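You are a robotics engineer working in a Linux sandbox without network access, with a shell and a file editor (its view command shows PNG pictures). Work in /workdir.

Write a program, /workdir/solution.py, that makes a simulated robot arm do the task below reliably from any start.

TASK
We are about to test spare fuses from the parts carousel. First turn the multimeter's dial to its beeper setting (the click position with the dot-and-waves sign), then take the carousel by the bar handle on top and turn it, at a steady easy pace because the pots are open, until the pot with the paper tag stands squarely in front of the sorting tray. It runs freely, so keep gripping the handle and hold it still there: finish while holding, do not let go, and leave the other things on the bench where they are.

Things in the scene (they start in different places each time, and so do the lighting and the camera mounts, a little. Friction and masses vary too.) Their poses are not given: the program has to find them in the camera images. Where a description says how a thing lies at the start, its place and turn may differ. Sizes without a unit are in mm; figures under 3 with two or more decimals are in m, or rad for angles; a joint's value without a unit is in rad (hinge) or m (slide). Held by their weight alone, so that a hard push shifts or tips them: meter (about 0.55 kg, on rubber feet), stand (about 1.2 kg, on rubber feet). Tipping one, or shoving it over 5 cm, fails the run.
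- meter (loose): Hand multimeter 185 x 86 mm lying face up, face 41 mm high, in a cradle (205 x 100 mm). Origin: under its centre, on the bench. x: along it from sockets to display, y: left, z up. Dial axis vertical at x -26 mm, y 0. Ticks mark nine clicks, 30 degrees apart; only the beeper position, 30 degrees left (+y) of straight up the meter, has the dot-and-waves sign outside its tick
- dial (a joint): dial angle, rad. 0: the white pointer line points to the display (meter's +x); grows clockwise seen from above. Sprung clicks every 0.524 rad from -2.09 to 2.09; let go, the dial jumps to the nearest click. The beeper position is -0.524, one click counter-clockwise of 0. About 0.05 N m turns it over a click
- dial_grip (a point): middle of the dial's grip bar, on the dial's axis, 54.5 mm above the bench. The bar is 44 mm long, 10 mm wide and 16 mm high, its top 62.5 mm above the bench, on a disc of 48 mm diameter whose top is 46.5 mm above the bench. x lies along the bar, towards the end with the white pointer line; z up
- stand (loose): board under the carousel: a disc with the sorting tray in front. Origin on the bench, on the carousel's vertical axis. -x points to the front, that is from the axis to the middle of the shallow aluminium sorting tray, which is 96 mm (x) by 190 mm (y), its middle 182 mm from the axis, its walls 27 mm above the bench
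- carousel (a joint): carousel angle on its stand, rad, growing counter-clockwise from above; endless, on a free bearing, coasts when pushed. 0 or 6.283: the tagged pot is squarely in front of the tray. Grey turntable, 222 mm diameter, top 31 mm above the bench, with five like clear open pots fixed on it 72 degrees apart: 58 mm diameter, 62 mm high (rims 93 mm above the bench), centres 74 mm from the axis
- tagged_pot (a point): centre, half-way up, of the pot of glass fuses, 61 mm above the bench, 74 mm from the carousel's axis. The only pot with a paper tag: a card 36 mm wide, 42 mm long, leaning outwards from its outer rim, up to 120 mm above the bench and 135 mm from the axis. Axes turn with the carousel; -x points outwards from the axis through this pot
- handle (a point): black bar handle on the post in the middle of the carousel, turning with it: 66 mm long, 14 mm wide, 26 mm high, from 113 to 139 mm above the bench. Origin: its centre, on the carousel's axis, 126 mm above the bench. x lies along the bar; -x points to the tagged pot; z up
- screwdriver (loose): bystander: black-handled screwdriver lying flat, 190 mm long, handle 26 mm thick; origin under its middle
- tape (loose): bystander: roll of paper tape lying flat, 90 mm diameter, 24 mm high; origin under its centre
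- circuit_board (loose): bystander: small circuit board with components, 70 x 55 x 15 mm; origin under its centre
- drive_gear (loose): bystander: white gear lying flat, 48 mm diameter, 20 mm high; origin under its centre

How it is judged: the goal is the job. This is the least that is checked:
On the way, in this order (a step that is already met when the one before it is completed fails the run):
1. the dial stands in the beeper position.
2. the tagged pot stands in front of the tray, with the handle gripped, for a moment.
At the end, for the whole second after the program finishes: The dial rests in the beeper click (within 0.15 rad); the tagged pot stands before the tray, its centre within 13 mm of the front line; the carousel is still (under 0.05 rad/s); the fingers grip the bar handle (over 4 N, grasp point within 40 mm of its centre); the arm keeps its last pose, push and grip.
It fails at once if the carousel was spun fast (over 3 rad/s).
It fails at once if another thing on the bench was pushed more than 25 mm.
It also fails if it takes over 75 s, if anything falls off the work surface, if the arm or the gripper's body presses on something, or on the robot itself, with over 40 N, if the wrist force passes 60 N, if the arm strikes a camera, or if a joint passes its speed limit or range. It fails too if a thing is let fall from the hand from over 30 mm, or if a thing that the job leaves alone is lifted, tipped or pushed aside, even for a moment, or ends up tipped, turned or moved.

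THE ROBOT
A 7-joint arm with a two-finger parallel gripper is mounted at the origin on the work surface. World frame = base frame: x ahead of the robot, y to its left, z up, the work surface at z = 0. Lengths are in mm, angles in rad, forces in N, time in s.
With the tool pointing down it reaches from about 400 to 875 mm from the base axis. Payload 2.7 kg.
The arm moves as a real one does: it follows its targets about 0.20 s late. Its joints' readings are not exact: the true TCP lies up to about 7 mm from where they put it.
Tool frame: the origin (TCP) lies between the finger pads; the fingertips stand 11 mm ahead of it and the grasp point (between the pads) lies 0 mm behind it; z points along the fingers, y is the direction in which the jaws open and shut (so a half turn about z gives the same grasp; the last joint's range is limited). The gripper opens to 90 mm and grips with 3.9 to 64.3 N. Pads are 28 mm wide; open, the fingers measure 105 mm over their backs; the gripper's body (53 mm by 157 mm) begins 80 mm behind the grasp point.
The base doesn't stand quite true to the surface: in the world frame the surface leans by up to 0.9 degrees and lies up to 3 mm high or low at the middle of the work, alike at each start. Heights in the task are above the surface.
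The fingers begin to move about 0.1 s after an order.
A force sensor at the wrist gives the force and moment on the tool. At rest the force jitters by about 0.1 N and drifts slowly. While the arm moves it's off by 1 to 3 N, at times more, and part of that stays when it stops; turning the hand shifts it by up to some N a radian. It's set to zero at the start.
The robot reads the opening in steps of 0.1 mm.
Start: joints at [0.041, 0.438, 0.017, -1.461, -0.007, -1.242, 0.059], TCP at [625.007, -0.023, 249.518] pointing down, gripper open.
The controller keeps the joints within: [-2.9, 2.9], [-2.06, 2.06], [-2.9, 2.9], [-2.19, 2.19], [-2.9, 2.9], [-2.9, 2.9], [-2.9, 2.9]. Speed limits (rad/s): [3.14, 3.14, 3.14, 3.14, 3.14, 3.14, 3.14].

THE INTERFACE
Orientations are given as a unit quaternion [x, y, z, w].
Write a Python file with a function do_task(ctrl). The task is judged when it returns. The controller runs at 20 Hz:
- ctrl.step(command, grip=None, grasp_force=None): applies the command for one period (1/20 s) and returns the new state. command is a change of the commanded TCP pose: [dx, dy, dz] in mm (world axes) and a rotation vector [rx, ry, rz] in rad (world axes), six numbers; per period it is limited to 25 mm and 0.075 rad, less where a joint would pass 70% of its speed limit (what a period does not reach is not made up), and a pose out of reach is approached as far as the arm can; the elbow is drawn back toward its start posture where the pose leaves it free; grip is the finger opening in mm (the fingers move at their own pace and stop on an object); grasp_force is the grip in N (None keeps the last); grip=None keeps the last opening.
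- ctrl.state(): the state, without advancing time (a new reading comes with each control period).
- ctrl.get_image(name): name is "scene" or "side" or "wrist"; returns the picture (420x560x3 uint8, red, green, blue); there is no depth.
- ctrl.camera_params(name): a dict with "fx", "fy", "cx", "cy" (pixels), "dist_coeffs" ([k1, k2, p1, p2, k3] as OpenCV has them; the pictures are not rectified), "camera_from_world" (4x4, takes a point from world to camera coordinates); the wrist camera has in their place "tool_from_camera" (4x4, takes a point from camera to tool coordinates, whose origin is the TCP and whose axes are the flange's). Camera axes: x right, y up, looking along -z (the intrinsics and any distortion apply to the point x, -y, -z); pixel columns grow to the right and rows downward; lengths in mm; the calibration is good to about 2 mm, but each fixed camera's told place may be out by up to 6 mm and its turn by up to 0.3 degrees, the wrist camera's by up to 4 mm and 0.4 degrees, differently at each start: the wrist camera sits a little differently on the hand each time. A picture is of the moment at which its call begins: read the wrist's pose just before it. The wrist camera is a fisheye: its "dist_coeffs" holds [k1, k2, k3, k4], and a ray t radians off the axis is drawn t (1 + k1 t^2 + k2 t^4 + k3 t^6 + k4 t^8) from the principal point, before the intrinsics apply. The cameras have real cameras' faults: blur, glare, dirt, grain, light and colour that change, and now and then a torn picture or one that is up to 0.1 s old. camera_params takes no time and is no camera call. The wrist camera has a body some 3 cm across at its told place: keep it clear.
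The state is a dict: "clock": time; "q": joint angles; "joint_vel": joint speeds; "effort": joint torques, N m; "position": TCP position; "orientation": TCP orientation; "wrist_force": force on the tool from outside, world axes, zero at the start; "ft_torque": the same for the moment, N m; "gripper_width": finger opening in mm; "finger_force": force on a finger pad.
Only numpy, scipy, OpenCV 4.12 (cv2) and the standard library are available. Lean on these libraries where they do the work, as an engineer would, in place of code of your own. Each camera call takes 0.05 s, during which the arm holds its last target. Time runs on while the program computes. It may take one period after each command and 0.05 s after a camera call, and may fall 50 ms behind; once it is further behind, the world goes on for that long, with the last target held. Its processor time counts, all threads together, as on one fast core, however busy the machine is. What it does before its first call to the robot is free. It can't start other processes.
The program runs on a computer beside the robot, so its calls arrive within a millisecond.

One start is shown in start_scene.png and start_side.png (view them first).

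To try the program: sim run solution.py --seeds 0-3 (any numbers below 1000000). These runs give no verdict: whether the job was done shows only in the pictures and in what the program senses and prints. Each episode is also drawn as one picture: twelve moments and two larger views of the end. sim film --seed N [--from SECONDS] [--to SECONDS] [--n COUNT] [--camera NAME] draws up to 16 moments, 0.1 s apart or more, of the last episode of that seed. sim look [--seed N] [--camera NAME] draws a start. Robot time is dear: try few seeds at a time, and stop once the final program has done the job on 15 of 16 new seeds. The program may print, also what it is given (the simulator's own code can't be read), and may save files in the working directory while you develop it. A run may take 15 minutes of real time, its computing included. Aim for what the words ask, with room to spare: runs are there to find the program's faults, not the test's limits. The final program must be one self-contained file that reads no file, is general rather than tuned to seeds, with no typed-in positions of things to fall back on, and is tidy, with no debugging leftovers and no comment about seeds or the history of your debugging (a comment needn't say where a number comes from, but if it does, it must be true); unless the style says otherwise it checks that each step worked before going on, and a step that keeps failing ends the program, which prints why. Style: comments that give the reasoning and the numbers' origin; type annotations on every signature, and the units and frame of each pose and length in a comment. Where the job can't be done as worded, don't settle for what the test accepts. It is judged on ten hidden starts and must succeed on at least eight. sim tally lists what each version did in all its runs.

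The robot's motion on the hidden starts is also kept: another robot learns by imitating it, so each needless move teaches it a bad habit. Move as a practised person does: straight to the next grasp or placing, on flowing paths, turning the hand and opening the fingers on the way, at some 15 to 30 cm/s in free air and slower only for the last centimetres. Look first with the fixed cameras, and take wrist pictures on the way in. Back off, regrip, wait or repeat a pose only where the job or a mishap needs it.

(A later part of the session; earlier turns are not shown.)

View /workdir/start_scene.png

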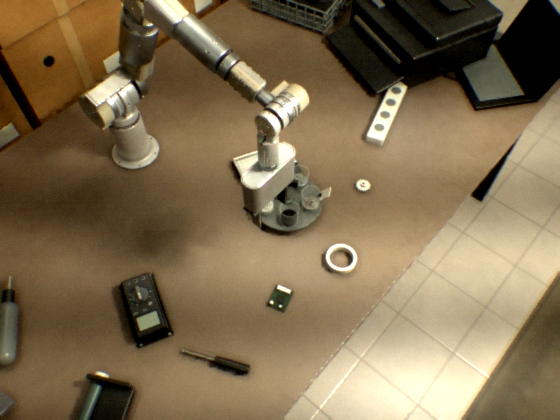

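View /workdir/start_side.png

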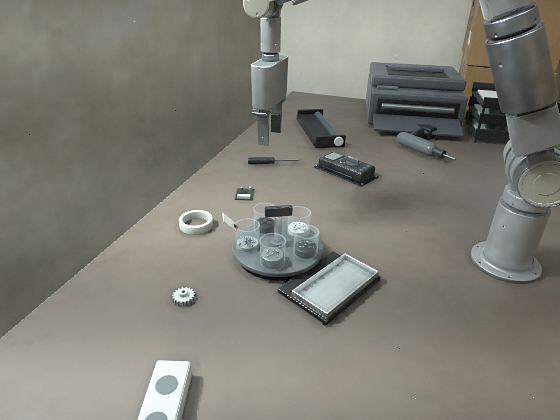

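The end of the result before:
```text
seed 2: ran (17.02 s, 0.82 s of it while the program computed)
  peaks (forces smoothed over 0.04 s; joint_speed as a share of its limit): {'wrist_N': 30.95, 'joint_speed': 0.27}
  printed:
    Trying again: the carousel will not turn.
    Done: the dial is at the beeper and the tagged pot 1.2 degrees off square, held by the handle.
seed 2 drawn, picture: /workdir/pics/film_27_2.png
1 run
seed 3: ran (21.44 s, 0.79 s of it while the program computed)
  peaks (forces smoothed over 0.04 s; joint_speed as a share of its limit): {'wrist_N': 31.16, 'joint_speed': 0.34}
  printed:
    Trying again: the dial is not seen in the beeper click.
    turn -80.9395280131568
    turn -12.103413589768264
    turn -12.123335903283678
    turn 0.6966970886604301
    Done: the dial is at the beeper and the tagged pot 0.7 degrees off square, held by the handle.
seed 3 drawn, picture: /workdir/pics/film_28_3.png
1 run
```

```bash
cd /workdir; sim run solution.py --seeds 5000-5007 | tee dev/final1.txt
```

```text
seed 5000: ran (15.02 s, 0.42 s of it while the program computed)
  peaks (forces smoothed over 0.04 s; joint_speed as a share of its limit): {'wrist_N': 28.13, 'joint_speed': 0.27}
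  printed:
    Done: the dial is at the beeper and the tagged pot 0.8 degrees off square, held by the handle.
seed 5001: ran (14.49 s, 0.74 s of it while the program computed)
  peaks (forces smoothed over 0.04 s; joint_speed as a share of its limit): {'wrist_N': 30.53, 'joint_speed': 0.34}
  printed:
    Done: the dial is at the beeper and the tagged pot 0.3 degrees off square, held by the handle.
seed 5002: ran (13.59 s, 0.84 s of it while the program computed)
  peaks (forces smoothed over 0.04 s; joint_speed as a share of its limit): {'wrist_N': 30.86, 'joint_speed': 0.49}
  printed:
    Done: the dial is at the beeper and the tagged pot 0.5 degrees off square, held by the handle.
seed 5003: ran (12.59 s, 0.54 s of it while the program computed)
  peaks (forces smoothed over 0.04 s; joint_speed as a share of its limit): {'wrist_N': 32.1, 'joint_speed': 0.61}
  printed:
    Done: the dial is at the beeper and the tagged pot 0.6 degrees off square, held by the handle.
seed 5004: ran (14.1 s, 0.3 s of it while the program computed)
  peaks (forces smoothed over 0.04 s; joint_speed as a share of its limit): {'wrist_N': 28.32, 'joint_speed': 0.27}
  printed:
    Done: the dial is at the beeper and the tagged pot 0.6 degrees off square, held by the handle.
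seed 5005: ran (14.75 s, 0.3 s of it while the program computed)
  peaks (forces smoothed over 0.04 s; joint_speed as a share of its limit): {'wrist_N': 27.89, 'joint_speed': 0.34}
  printed:
    Done: the dial is at the beeper and the tagged pot 0.4 degrees off square, held by the handle.
seed 5006: ran (13.34 s, 0.29 s of it while the program computed)
  peaks (forces smoothed over 0.04 s; joint_speed as a share of its limit): {'wrist_N': 28.5, 'joint_speed': 0.33}
  printed:
    Done: the dial is at the beeper and the tagged pot 0.3 degrees off square, held by the handle.
seed 5007: ran (14.34 s, 0.29 s of it while the program computed)
  peaks (forces smoothed over 0.04 s; joint_speed as a share of its limit): {'wrist_N': 27.4, 'joint_speed': 0.33}
  printed:
    Done: the dial is at the beeper and the tagged pot 0.2 degrees off square, held by the handle.
seed 5000 drawn, picture: /workdir/pics/film_36_5000.png
seed 5001 drawn, picture: /workdir/pics/film_36_5001.png
seed 5002 drawn, picture: /workdir/pics/film_36_5002.png
seed 5003 drawn, picture: /workdir/pics/film_36_5003.png
seed 5004 drawn, picture: /workdir/pics/film_36_5004.png
seed 5005 drawn, picture: /workdir/pics/film_36_5005.png
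seed 5006 drawn, picture: /workdir/pics/film_36_5006.png
seed 5007 drawn, picture: /workdir/pics/film_36_5007.png
8 run
```

```bash
cd /workdir; sim run solution.py --seeds 5008-5015 | tee dev/final2.txt | grep -v drawn; python3 - <<'E'
import cv2,glob,numpy as np
ims=[]
for s in range(5000,5016):
    im=cv2.imread(glob.glob(f'pics/film_*_{s}.png')[0]);ims.append(im[675:])
for k in range(2):
    cv2.imwrite(f'dev/end{k}.png',np.vstack([np.hstack([np.hstack([i[:400,30:570],i[170:450,780:1140].repeat(1,0).copy() if 0 else cv2.resize(i[130:430,800:1130],(440,400))]) for i in ims[k*8+j*2:k*8+j*2+2]]) for j in range(4)]))
E
```

View /workdir/dev/end0.png

View /workdir/dev/end1.png

```text
seed 5008: ran (11.37 s, 0.42 s of it while the program computed)
  peaks (forces smoothed over 0.04 s; joint_speed as a share of its limit): {'wrist_N': 29.53, 'joint_speed': 0.27}
  printed:
    Done: the dial is at the beeper and the tagged pot 0.6 degrees off square, held by the handle.
seed 5009: ran (13.3 s, 0.35 s of it while the program computed)
  peaks (forces smoothed over 0.04 s; joint_speed as a share of its limit): {'wrist_N': 24.59, 'joint_speed': 0.33}
  printed:
    Done: the dial is at the beeper and the tagged pot 0.4 degrees off square, held by the handle.
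seed 5010: ran (13.92 s, 0.33 s of it while the program computed)
  peaks (forces smoothed over 0.04 s; joint_speed as a share of its limit): {'wrist_N': 25.73, 'joint_speed': 0.34}
  printed:
    Done: the dial is at the beeper and the tagged pot 0.4 degrees off square, held by the handle.
seed 5011: ran (13.09 s, 0.39 s of it while the program computed)
  peaks (forces smoothed over 0.04 s; joint_speed as a share of its limit): {'wrist_N': 28.85, 'joint_speed': 0.54}
  printed:
    Done: the dial is at the beeper and the tagged pot 1.0 degrees off square, held by the handle.
seed 5012: ran (12.75 s, 0.3 s of it while the program computed)
  peaks (forces smoothed over 0.04 s; joint_speed as a share of its limit): {'wrist_N': 29.29, 'joint_speed': 0.6}
  printed:
    Done: the dial is at the beeper and the tagged pot 1.0 degrees off square, held by the handle.
seed 5013: ran (12.29 s, 0.29 s of it while the program computed)
  peaks (forces smoothed over 0.04 s; joint_speed as a share of its limit): {'wrist_N': 26.8, 'joint_speed': 0.27}
  printed:
    Done: the dial is at the beeper and the tagged pot 1.2 degrees off square, held by the handle.
seed 5014: ran (14.02 s, 0.28 s of it while the program computed)
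  peaks (forces smoothed over 0.04 s; joint_speed as a share of its limit): {'wrist_N': 29.01, 'joint_speed': 0.27}
  printed:
    Done: the dial is at the beeper and the tagged pot 0.5 degrees off square, held by the handle.
seed 5015: ran (15.64 s, 0.29 s of it while the program computed)
  peaks (forces smoothed over 0.04 s; joint_speed as a share of its limit): {'wrist_N': 26.82, 'joint_speed': 0.51}
  printed:
    Done: the dial is at the beeper and the tagged pot 0.4 degrees off square, held by the handle.
8 run
```

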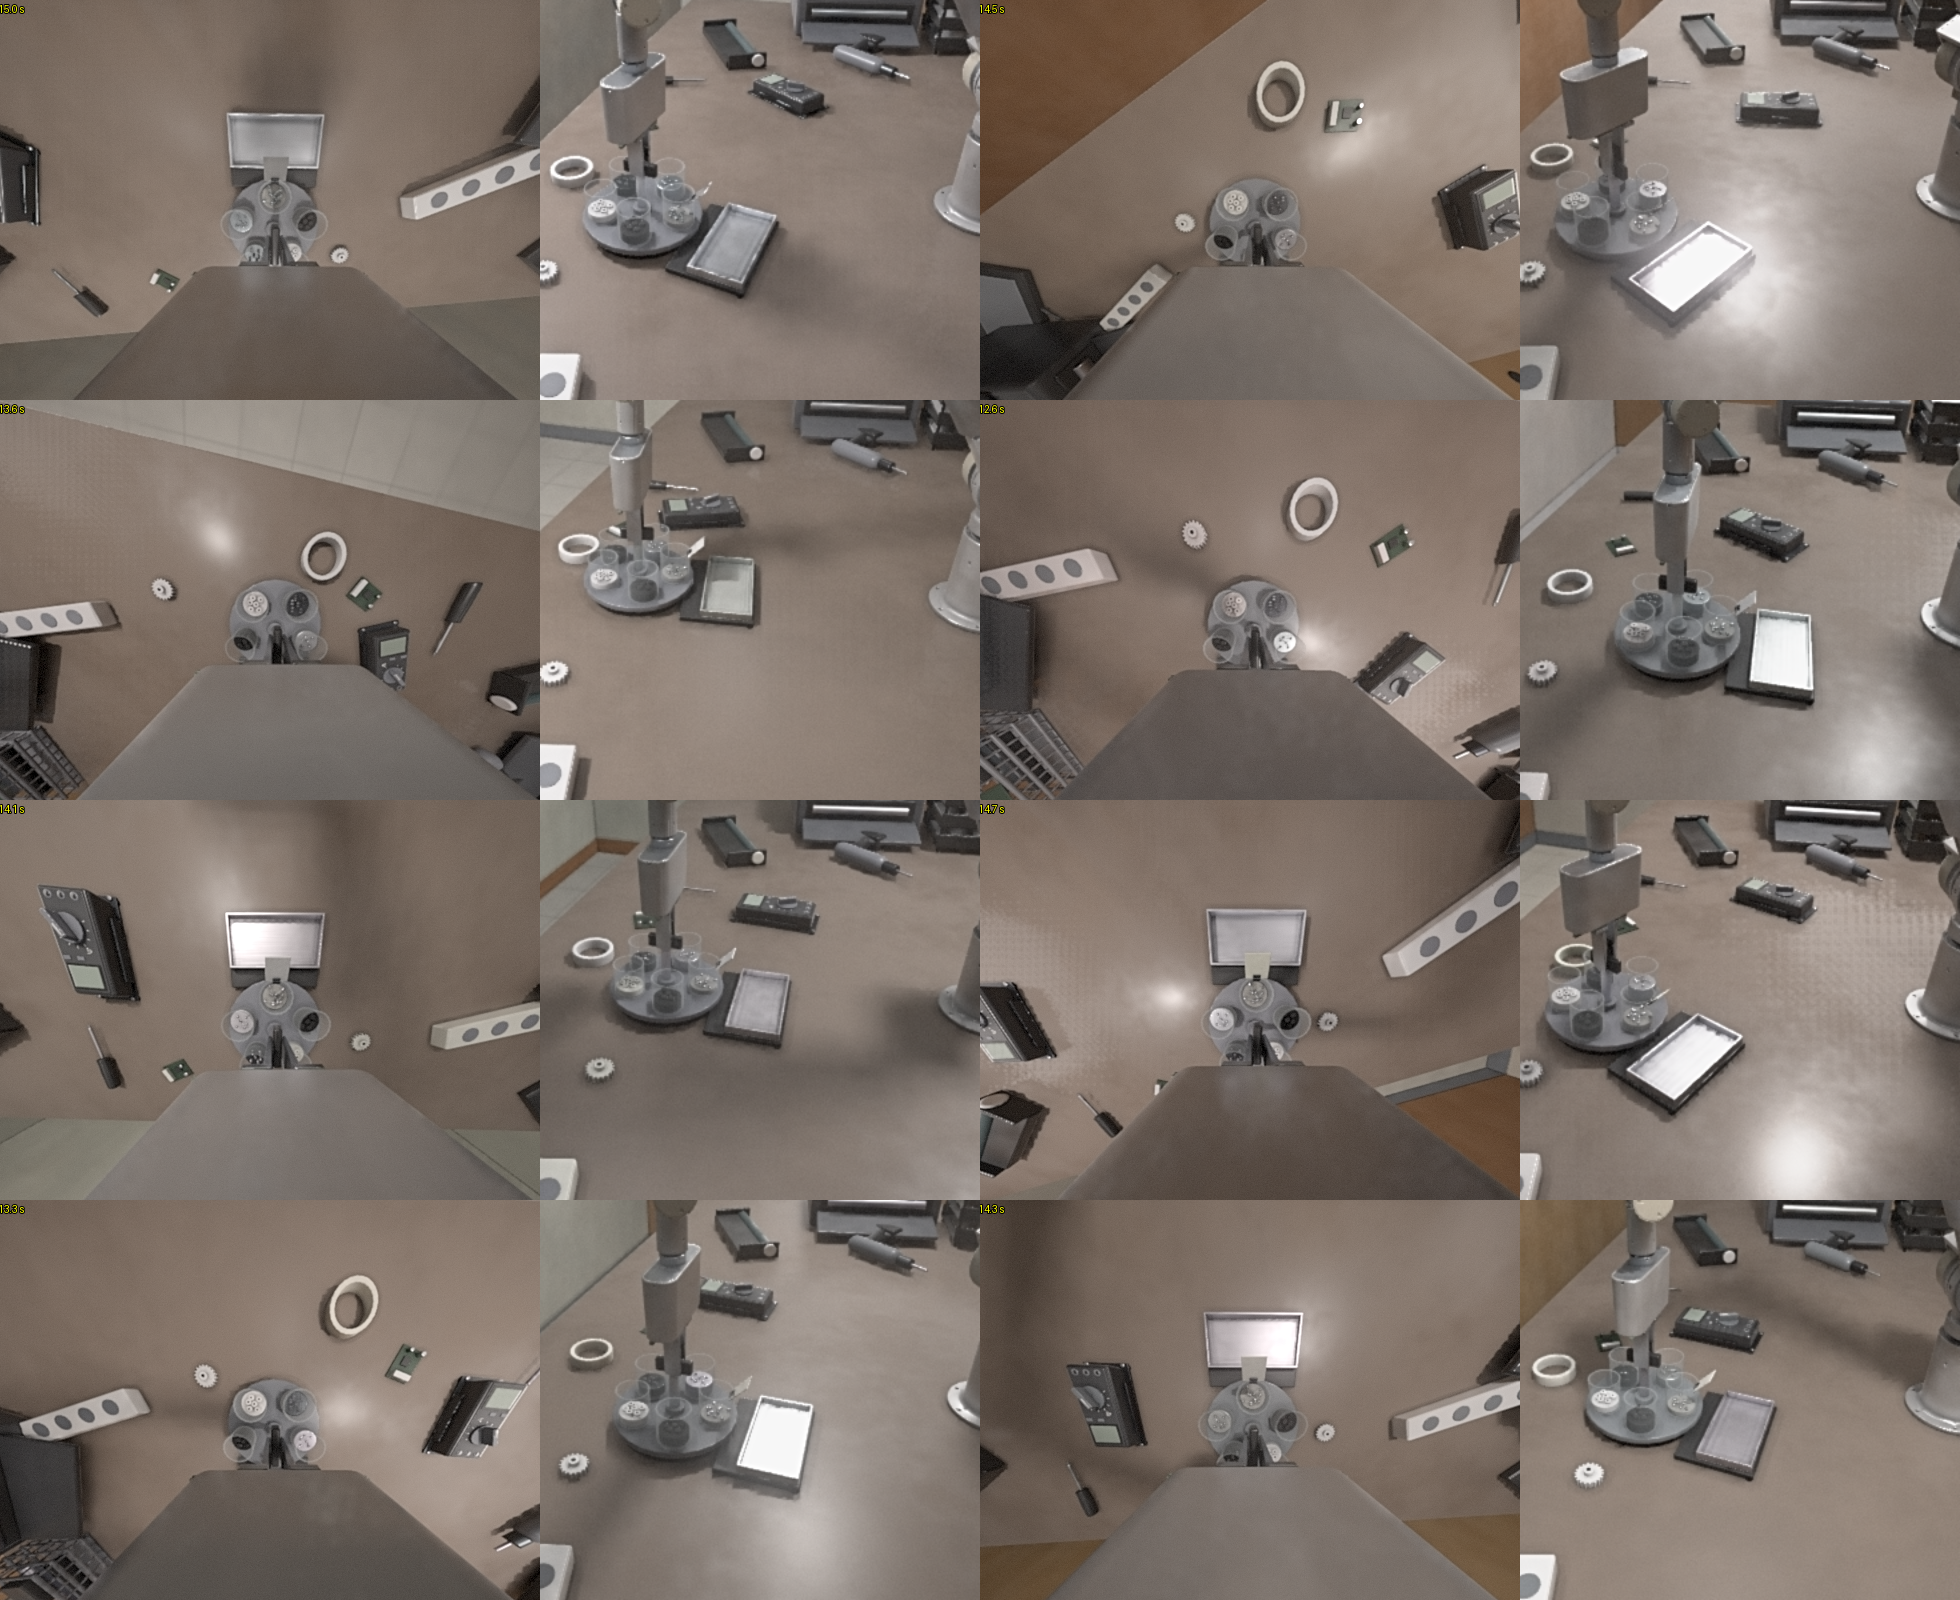

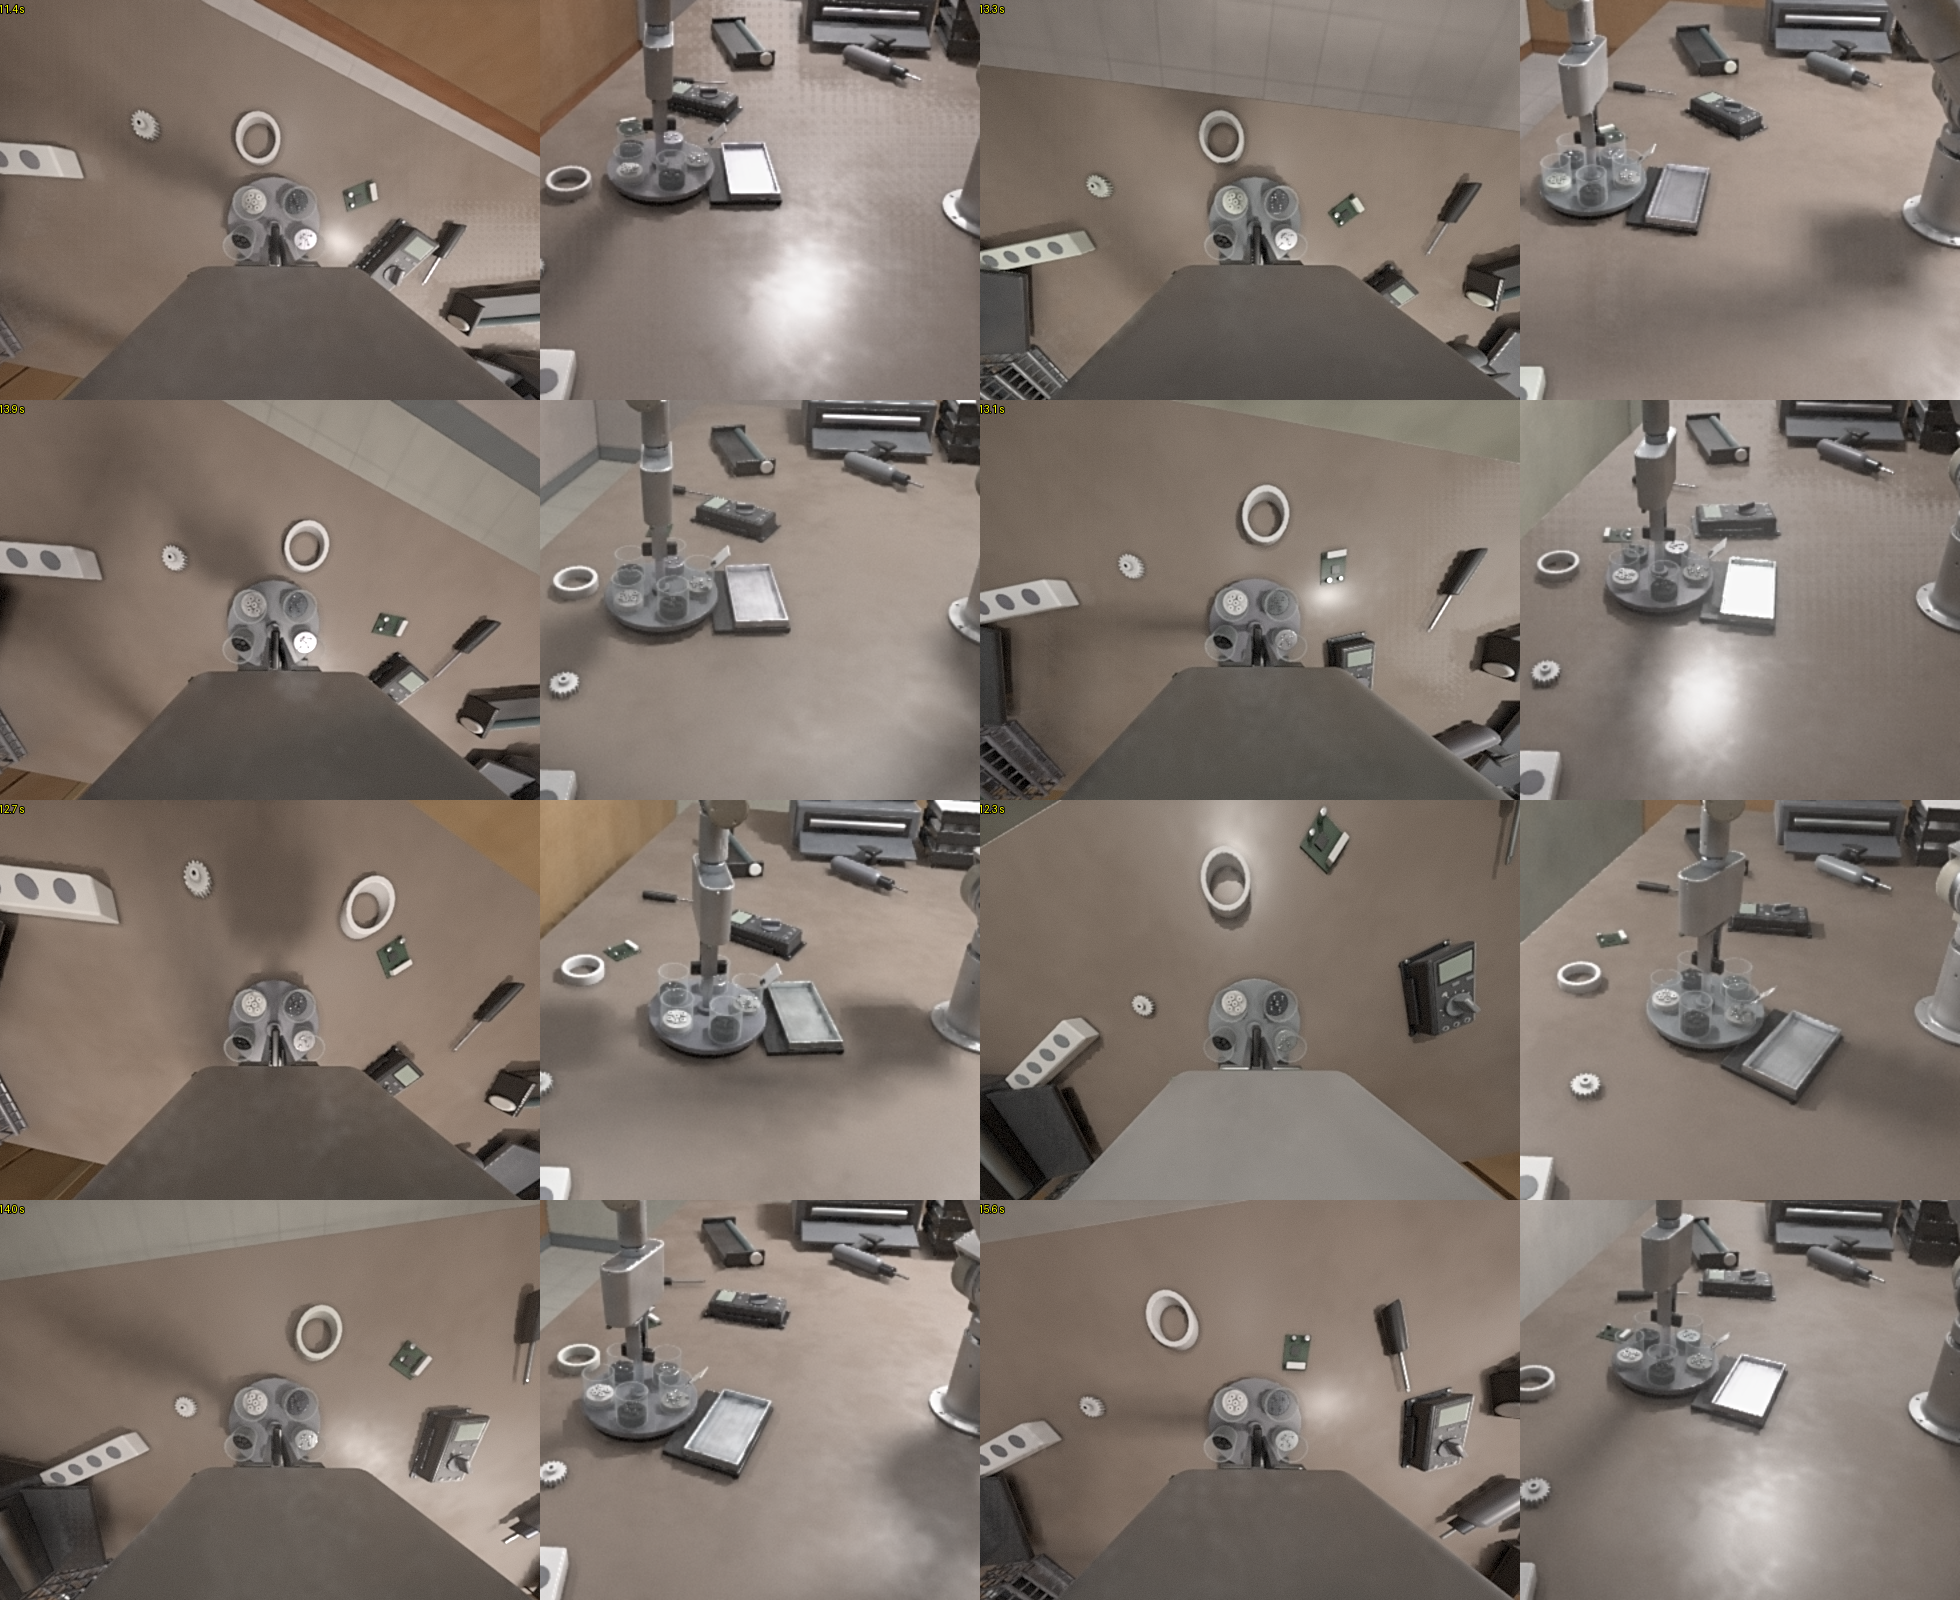

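```bash
cd /workdir; f=$(sim film --seed 5008 --from 1.5 --to 6.5 --n 12 --camera wrist | grep -o '/workdir.*png'); cp $f dev/a.png; f=$(sim film --seed 5008 --from 0.5 --to 8 --n 16 --camera side | grep -o '/workdir.*png'); cp $f dev/b.png; sim tally | tail -12; grep -n -i -E "seed|debug|open\(" solution.py; wc -l solution.py; rm -f v*.png m1.png m2.png
```

View /workdir/dev/a.png

View /workdir/dev/b.png

```text
version 2, dev/survey.py: 1 runs, on seeds 0; peak wrist force 1 N, highest fall 0 mm, largest shift of a thing to be left alone 0 mm
version 3, dev/touch.py: 1 runs, on seeds 0; peak wrist force 31 N, highest fall 0 mm, largest shift of a thing to be left alone 0 mm
version 4, dev/recorded.py: 1 runs, on seeds 1; peak wrist force 26 N, highest fall 0 mm, largest shift of a thing to be left alone 0 mm
version 5, dev/recorded.py: 4 runs, on seeds 1-4; peak wrist force 31 N, highest fall 0 mm, largest shift of a thing to be left alone 0 mm
version 6, dev/recorded.py: 4 runs, on seeds 116-117,124,136; peak wrist force 31 N, highest fall 0 mm, largest shift of a thing to be left alone 0 mm
version 7, dev/recorded.py: 4 runs, on seeds 103,117,119,136; peak wrist force 29 N, highest fall 0 mm, largest shift of a thing to be left alone 0 mm
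version 8, dev/recorded.py: 1 runs, on seeds 119; peak wrist force 21 N, highest fall 0 mm, largest shift of a thing to be left alone 0 mm
version 9, dev/recorded.py: 4 runs, on seeds 102,119,130,134; peak wrist force 30 N, highest fall 0 mm, largest shift of a thing to be left alone 0 mm
version 10, dev/recorded.py: 4 runs, on seeds 102,119,200-201; peak wrist force 29 N, highest fall 0 mm, largest shift of a thing to be left alone 0 mm
version 11, dev/fault1.py: 1 runs, on seeds 2; peak wrist force 31 N, highest fall 0 mm, largest shift of a thing to be left alone 0 mm
version 12, dev/fault2.py: 1 runs, on seeds 3; peak wrist force 31 N, highest fall 0 mm, largest shift of a thing to be left alone 0 mm
version 13, solution.py as it stands: 16 runs, on seeds 5000-5015; peak wrist force 32 N, highest fall 0 mm, largest shift of a thing to be left alone 0 mm
971 solution.py
```

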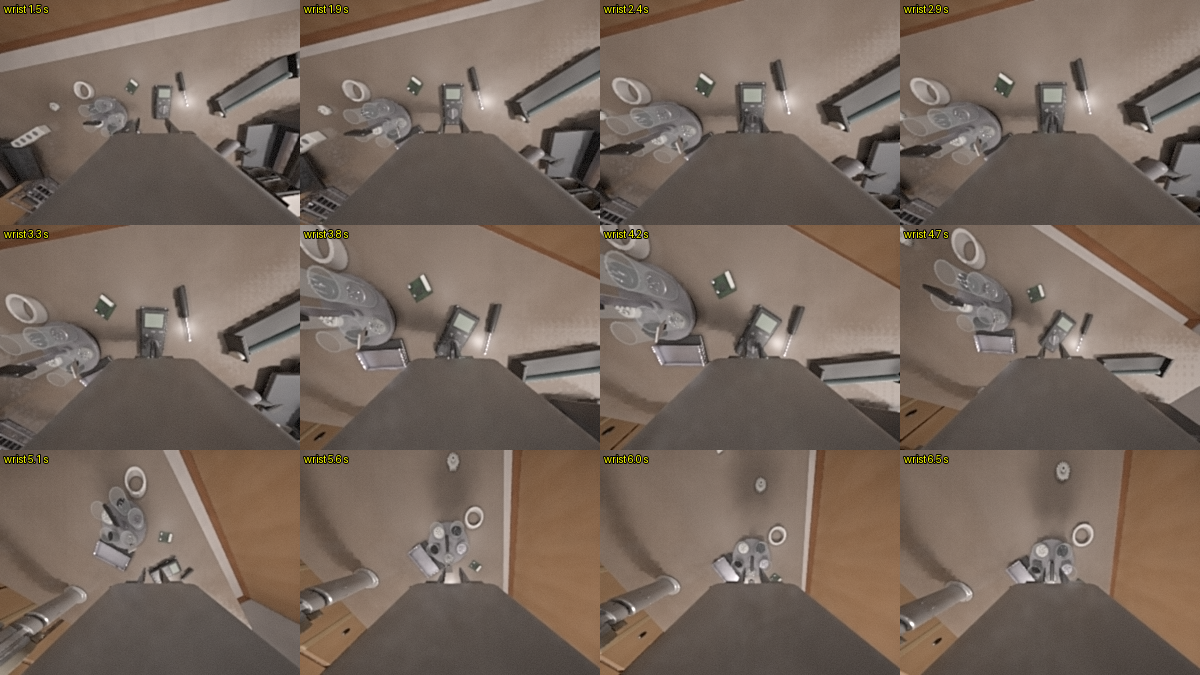

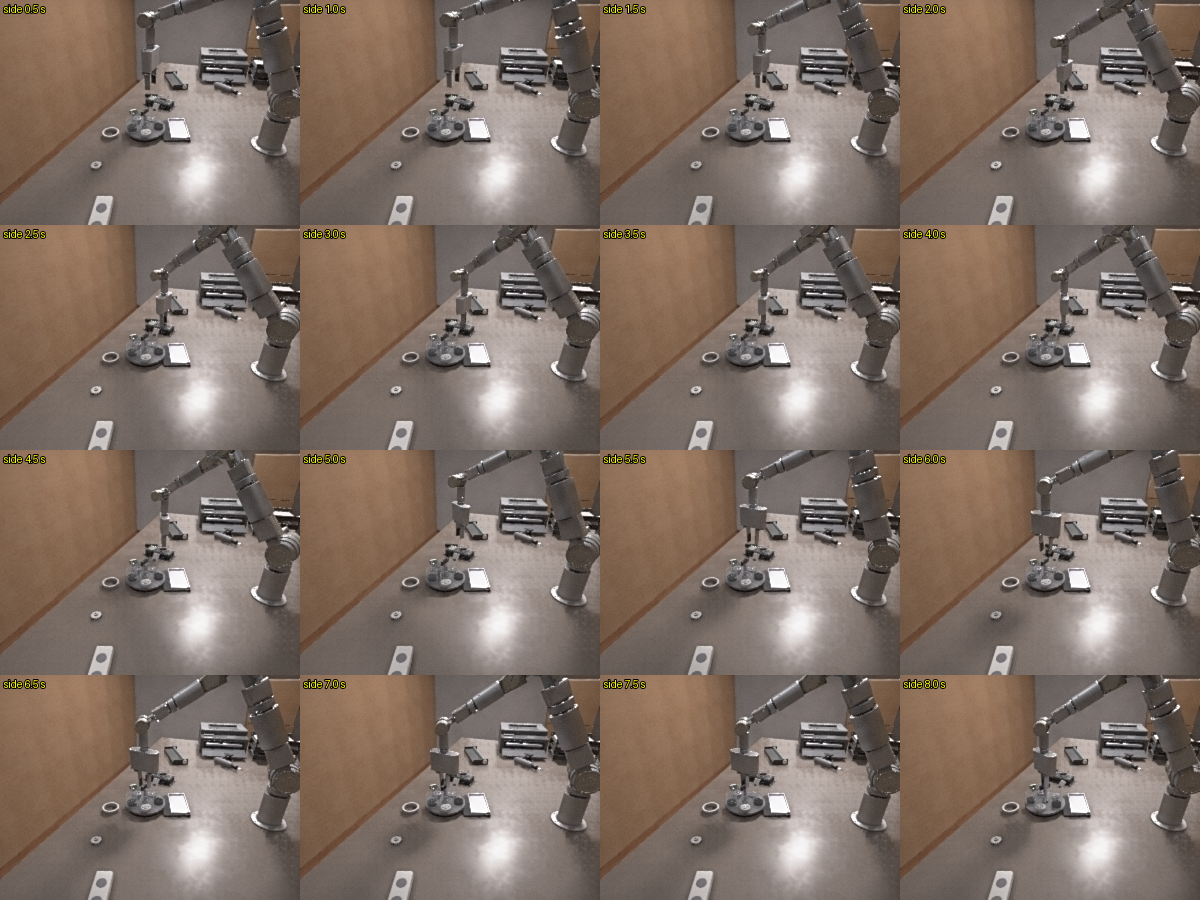

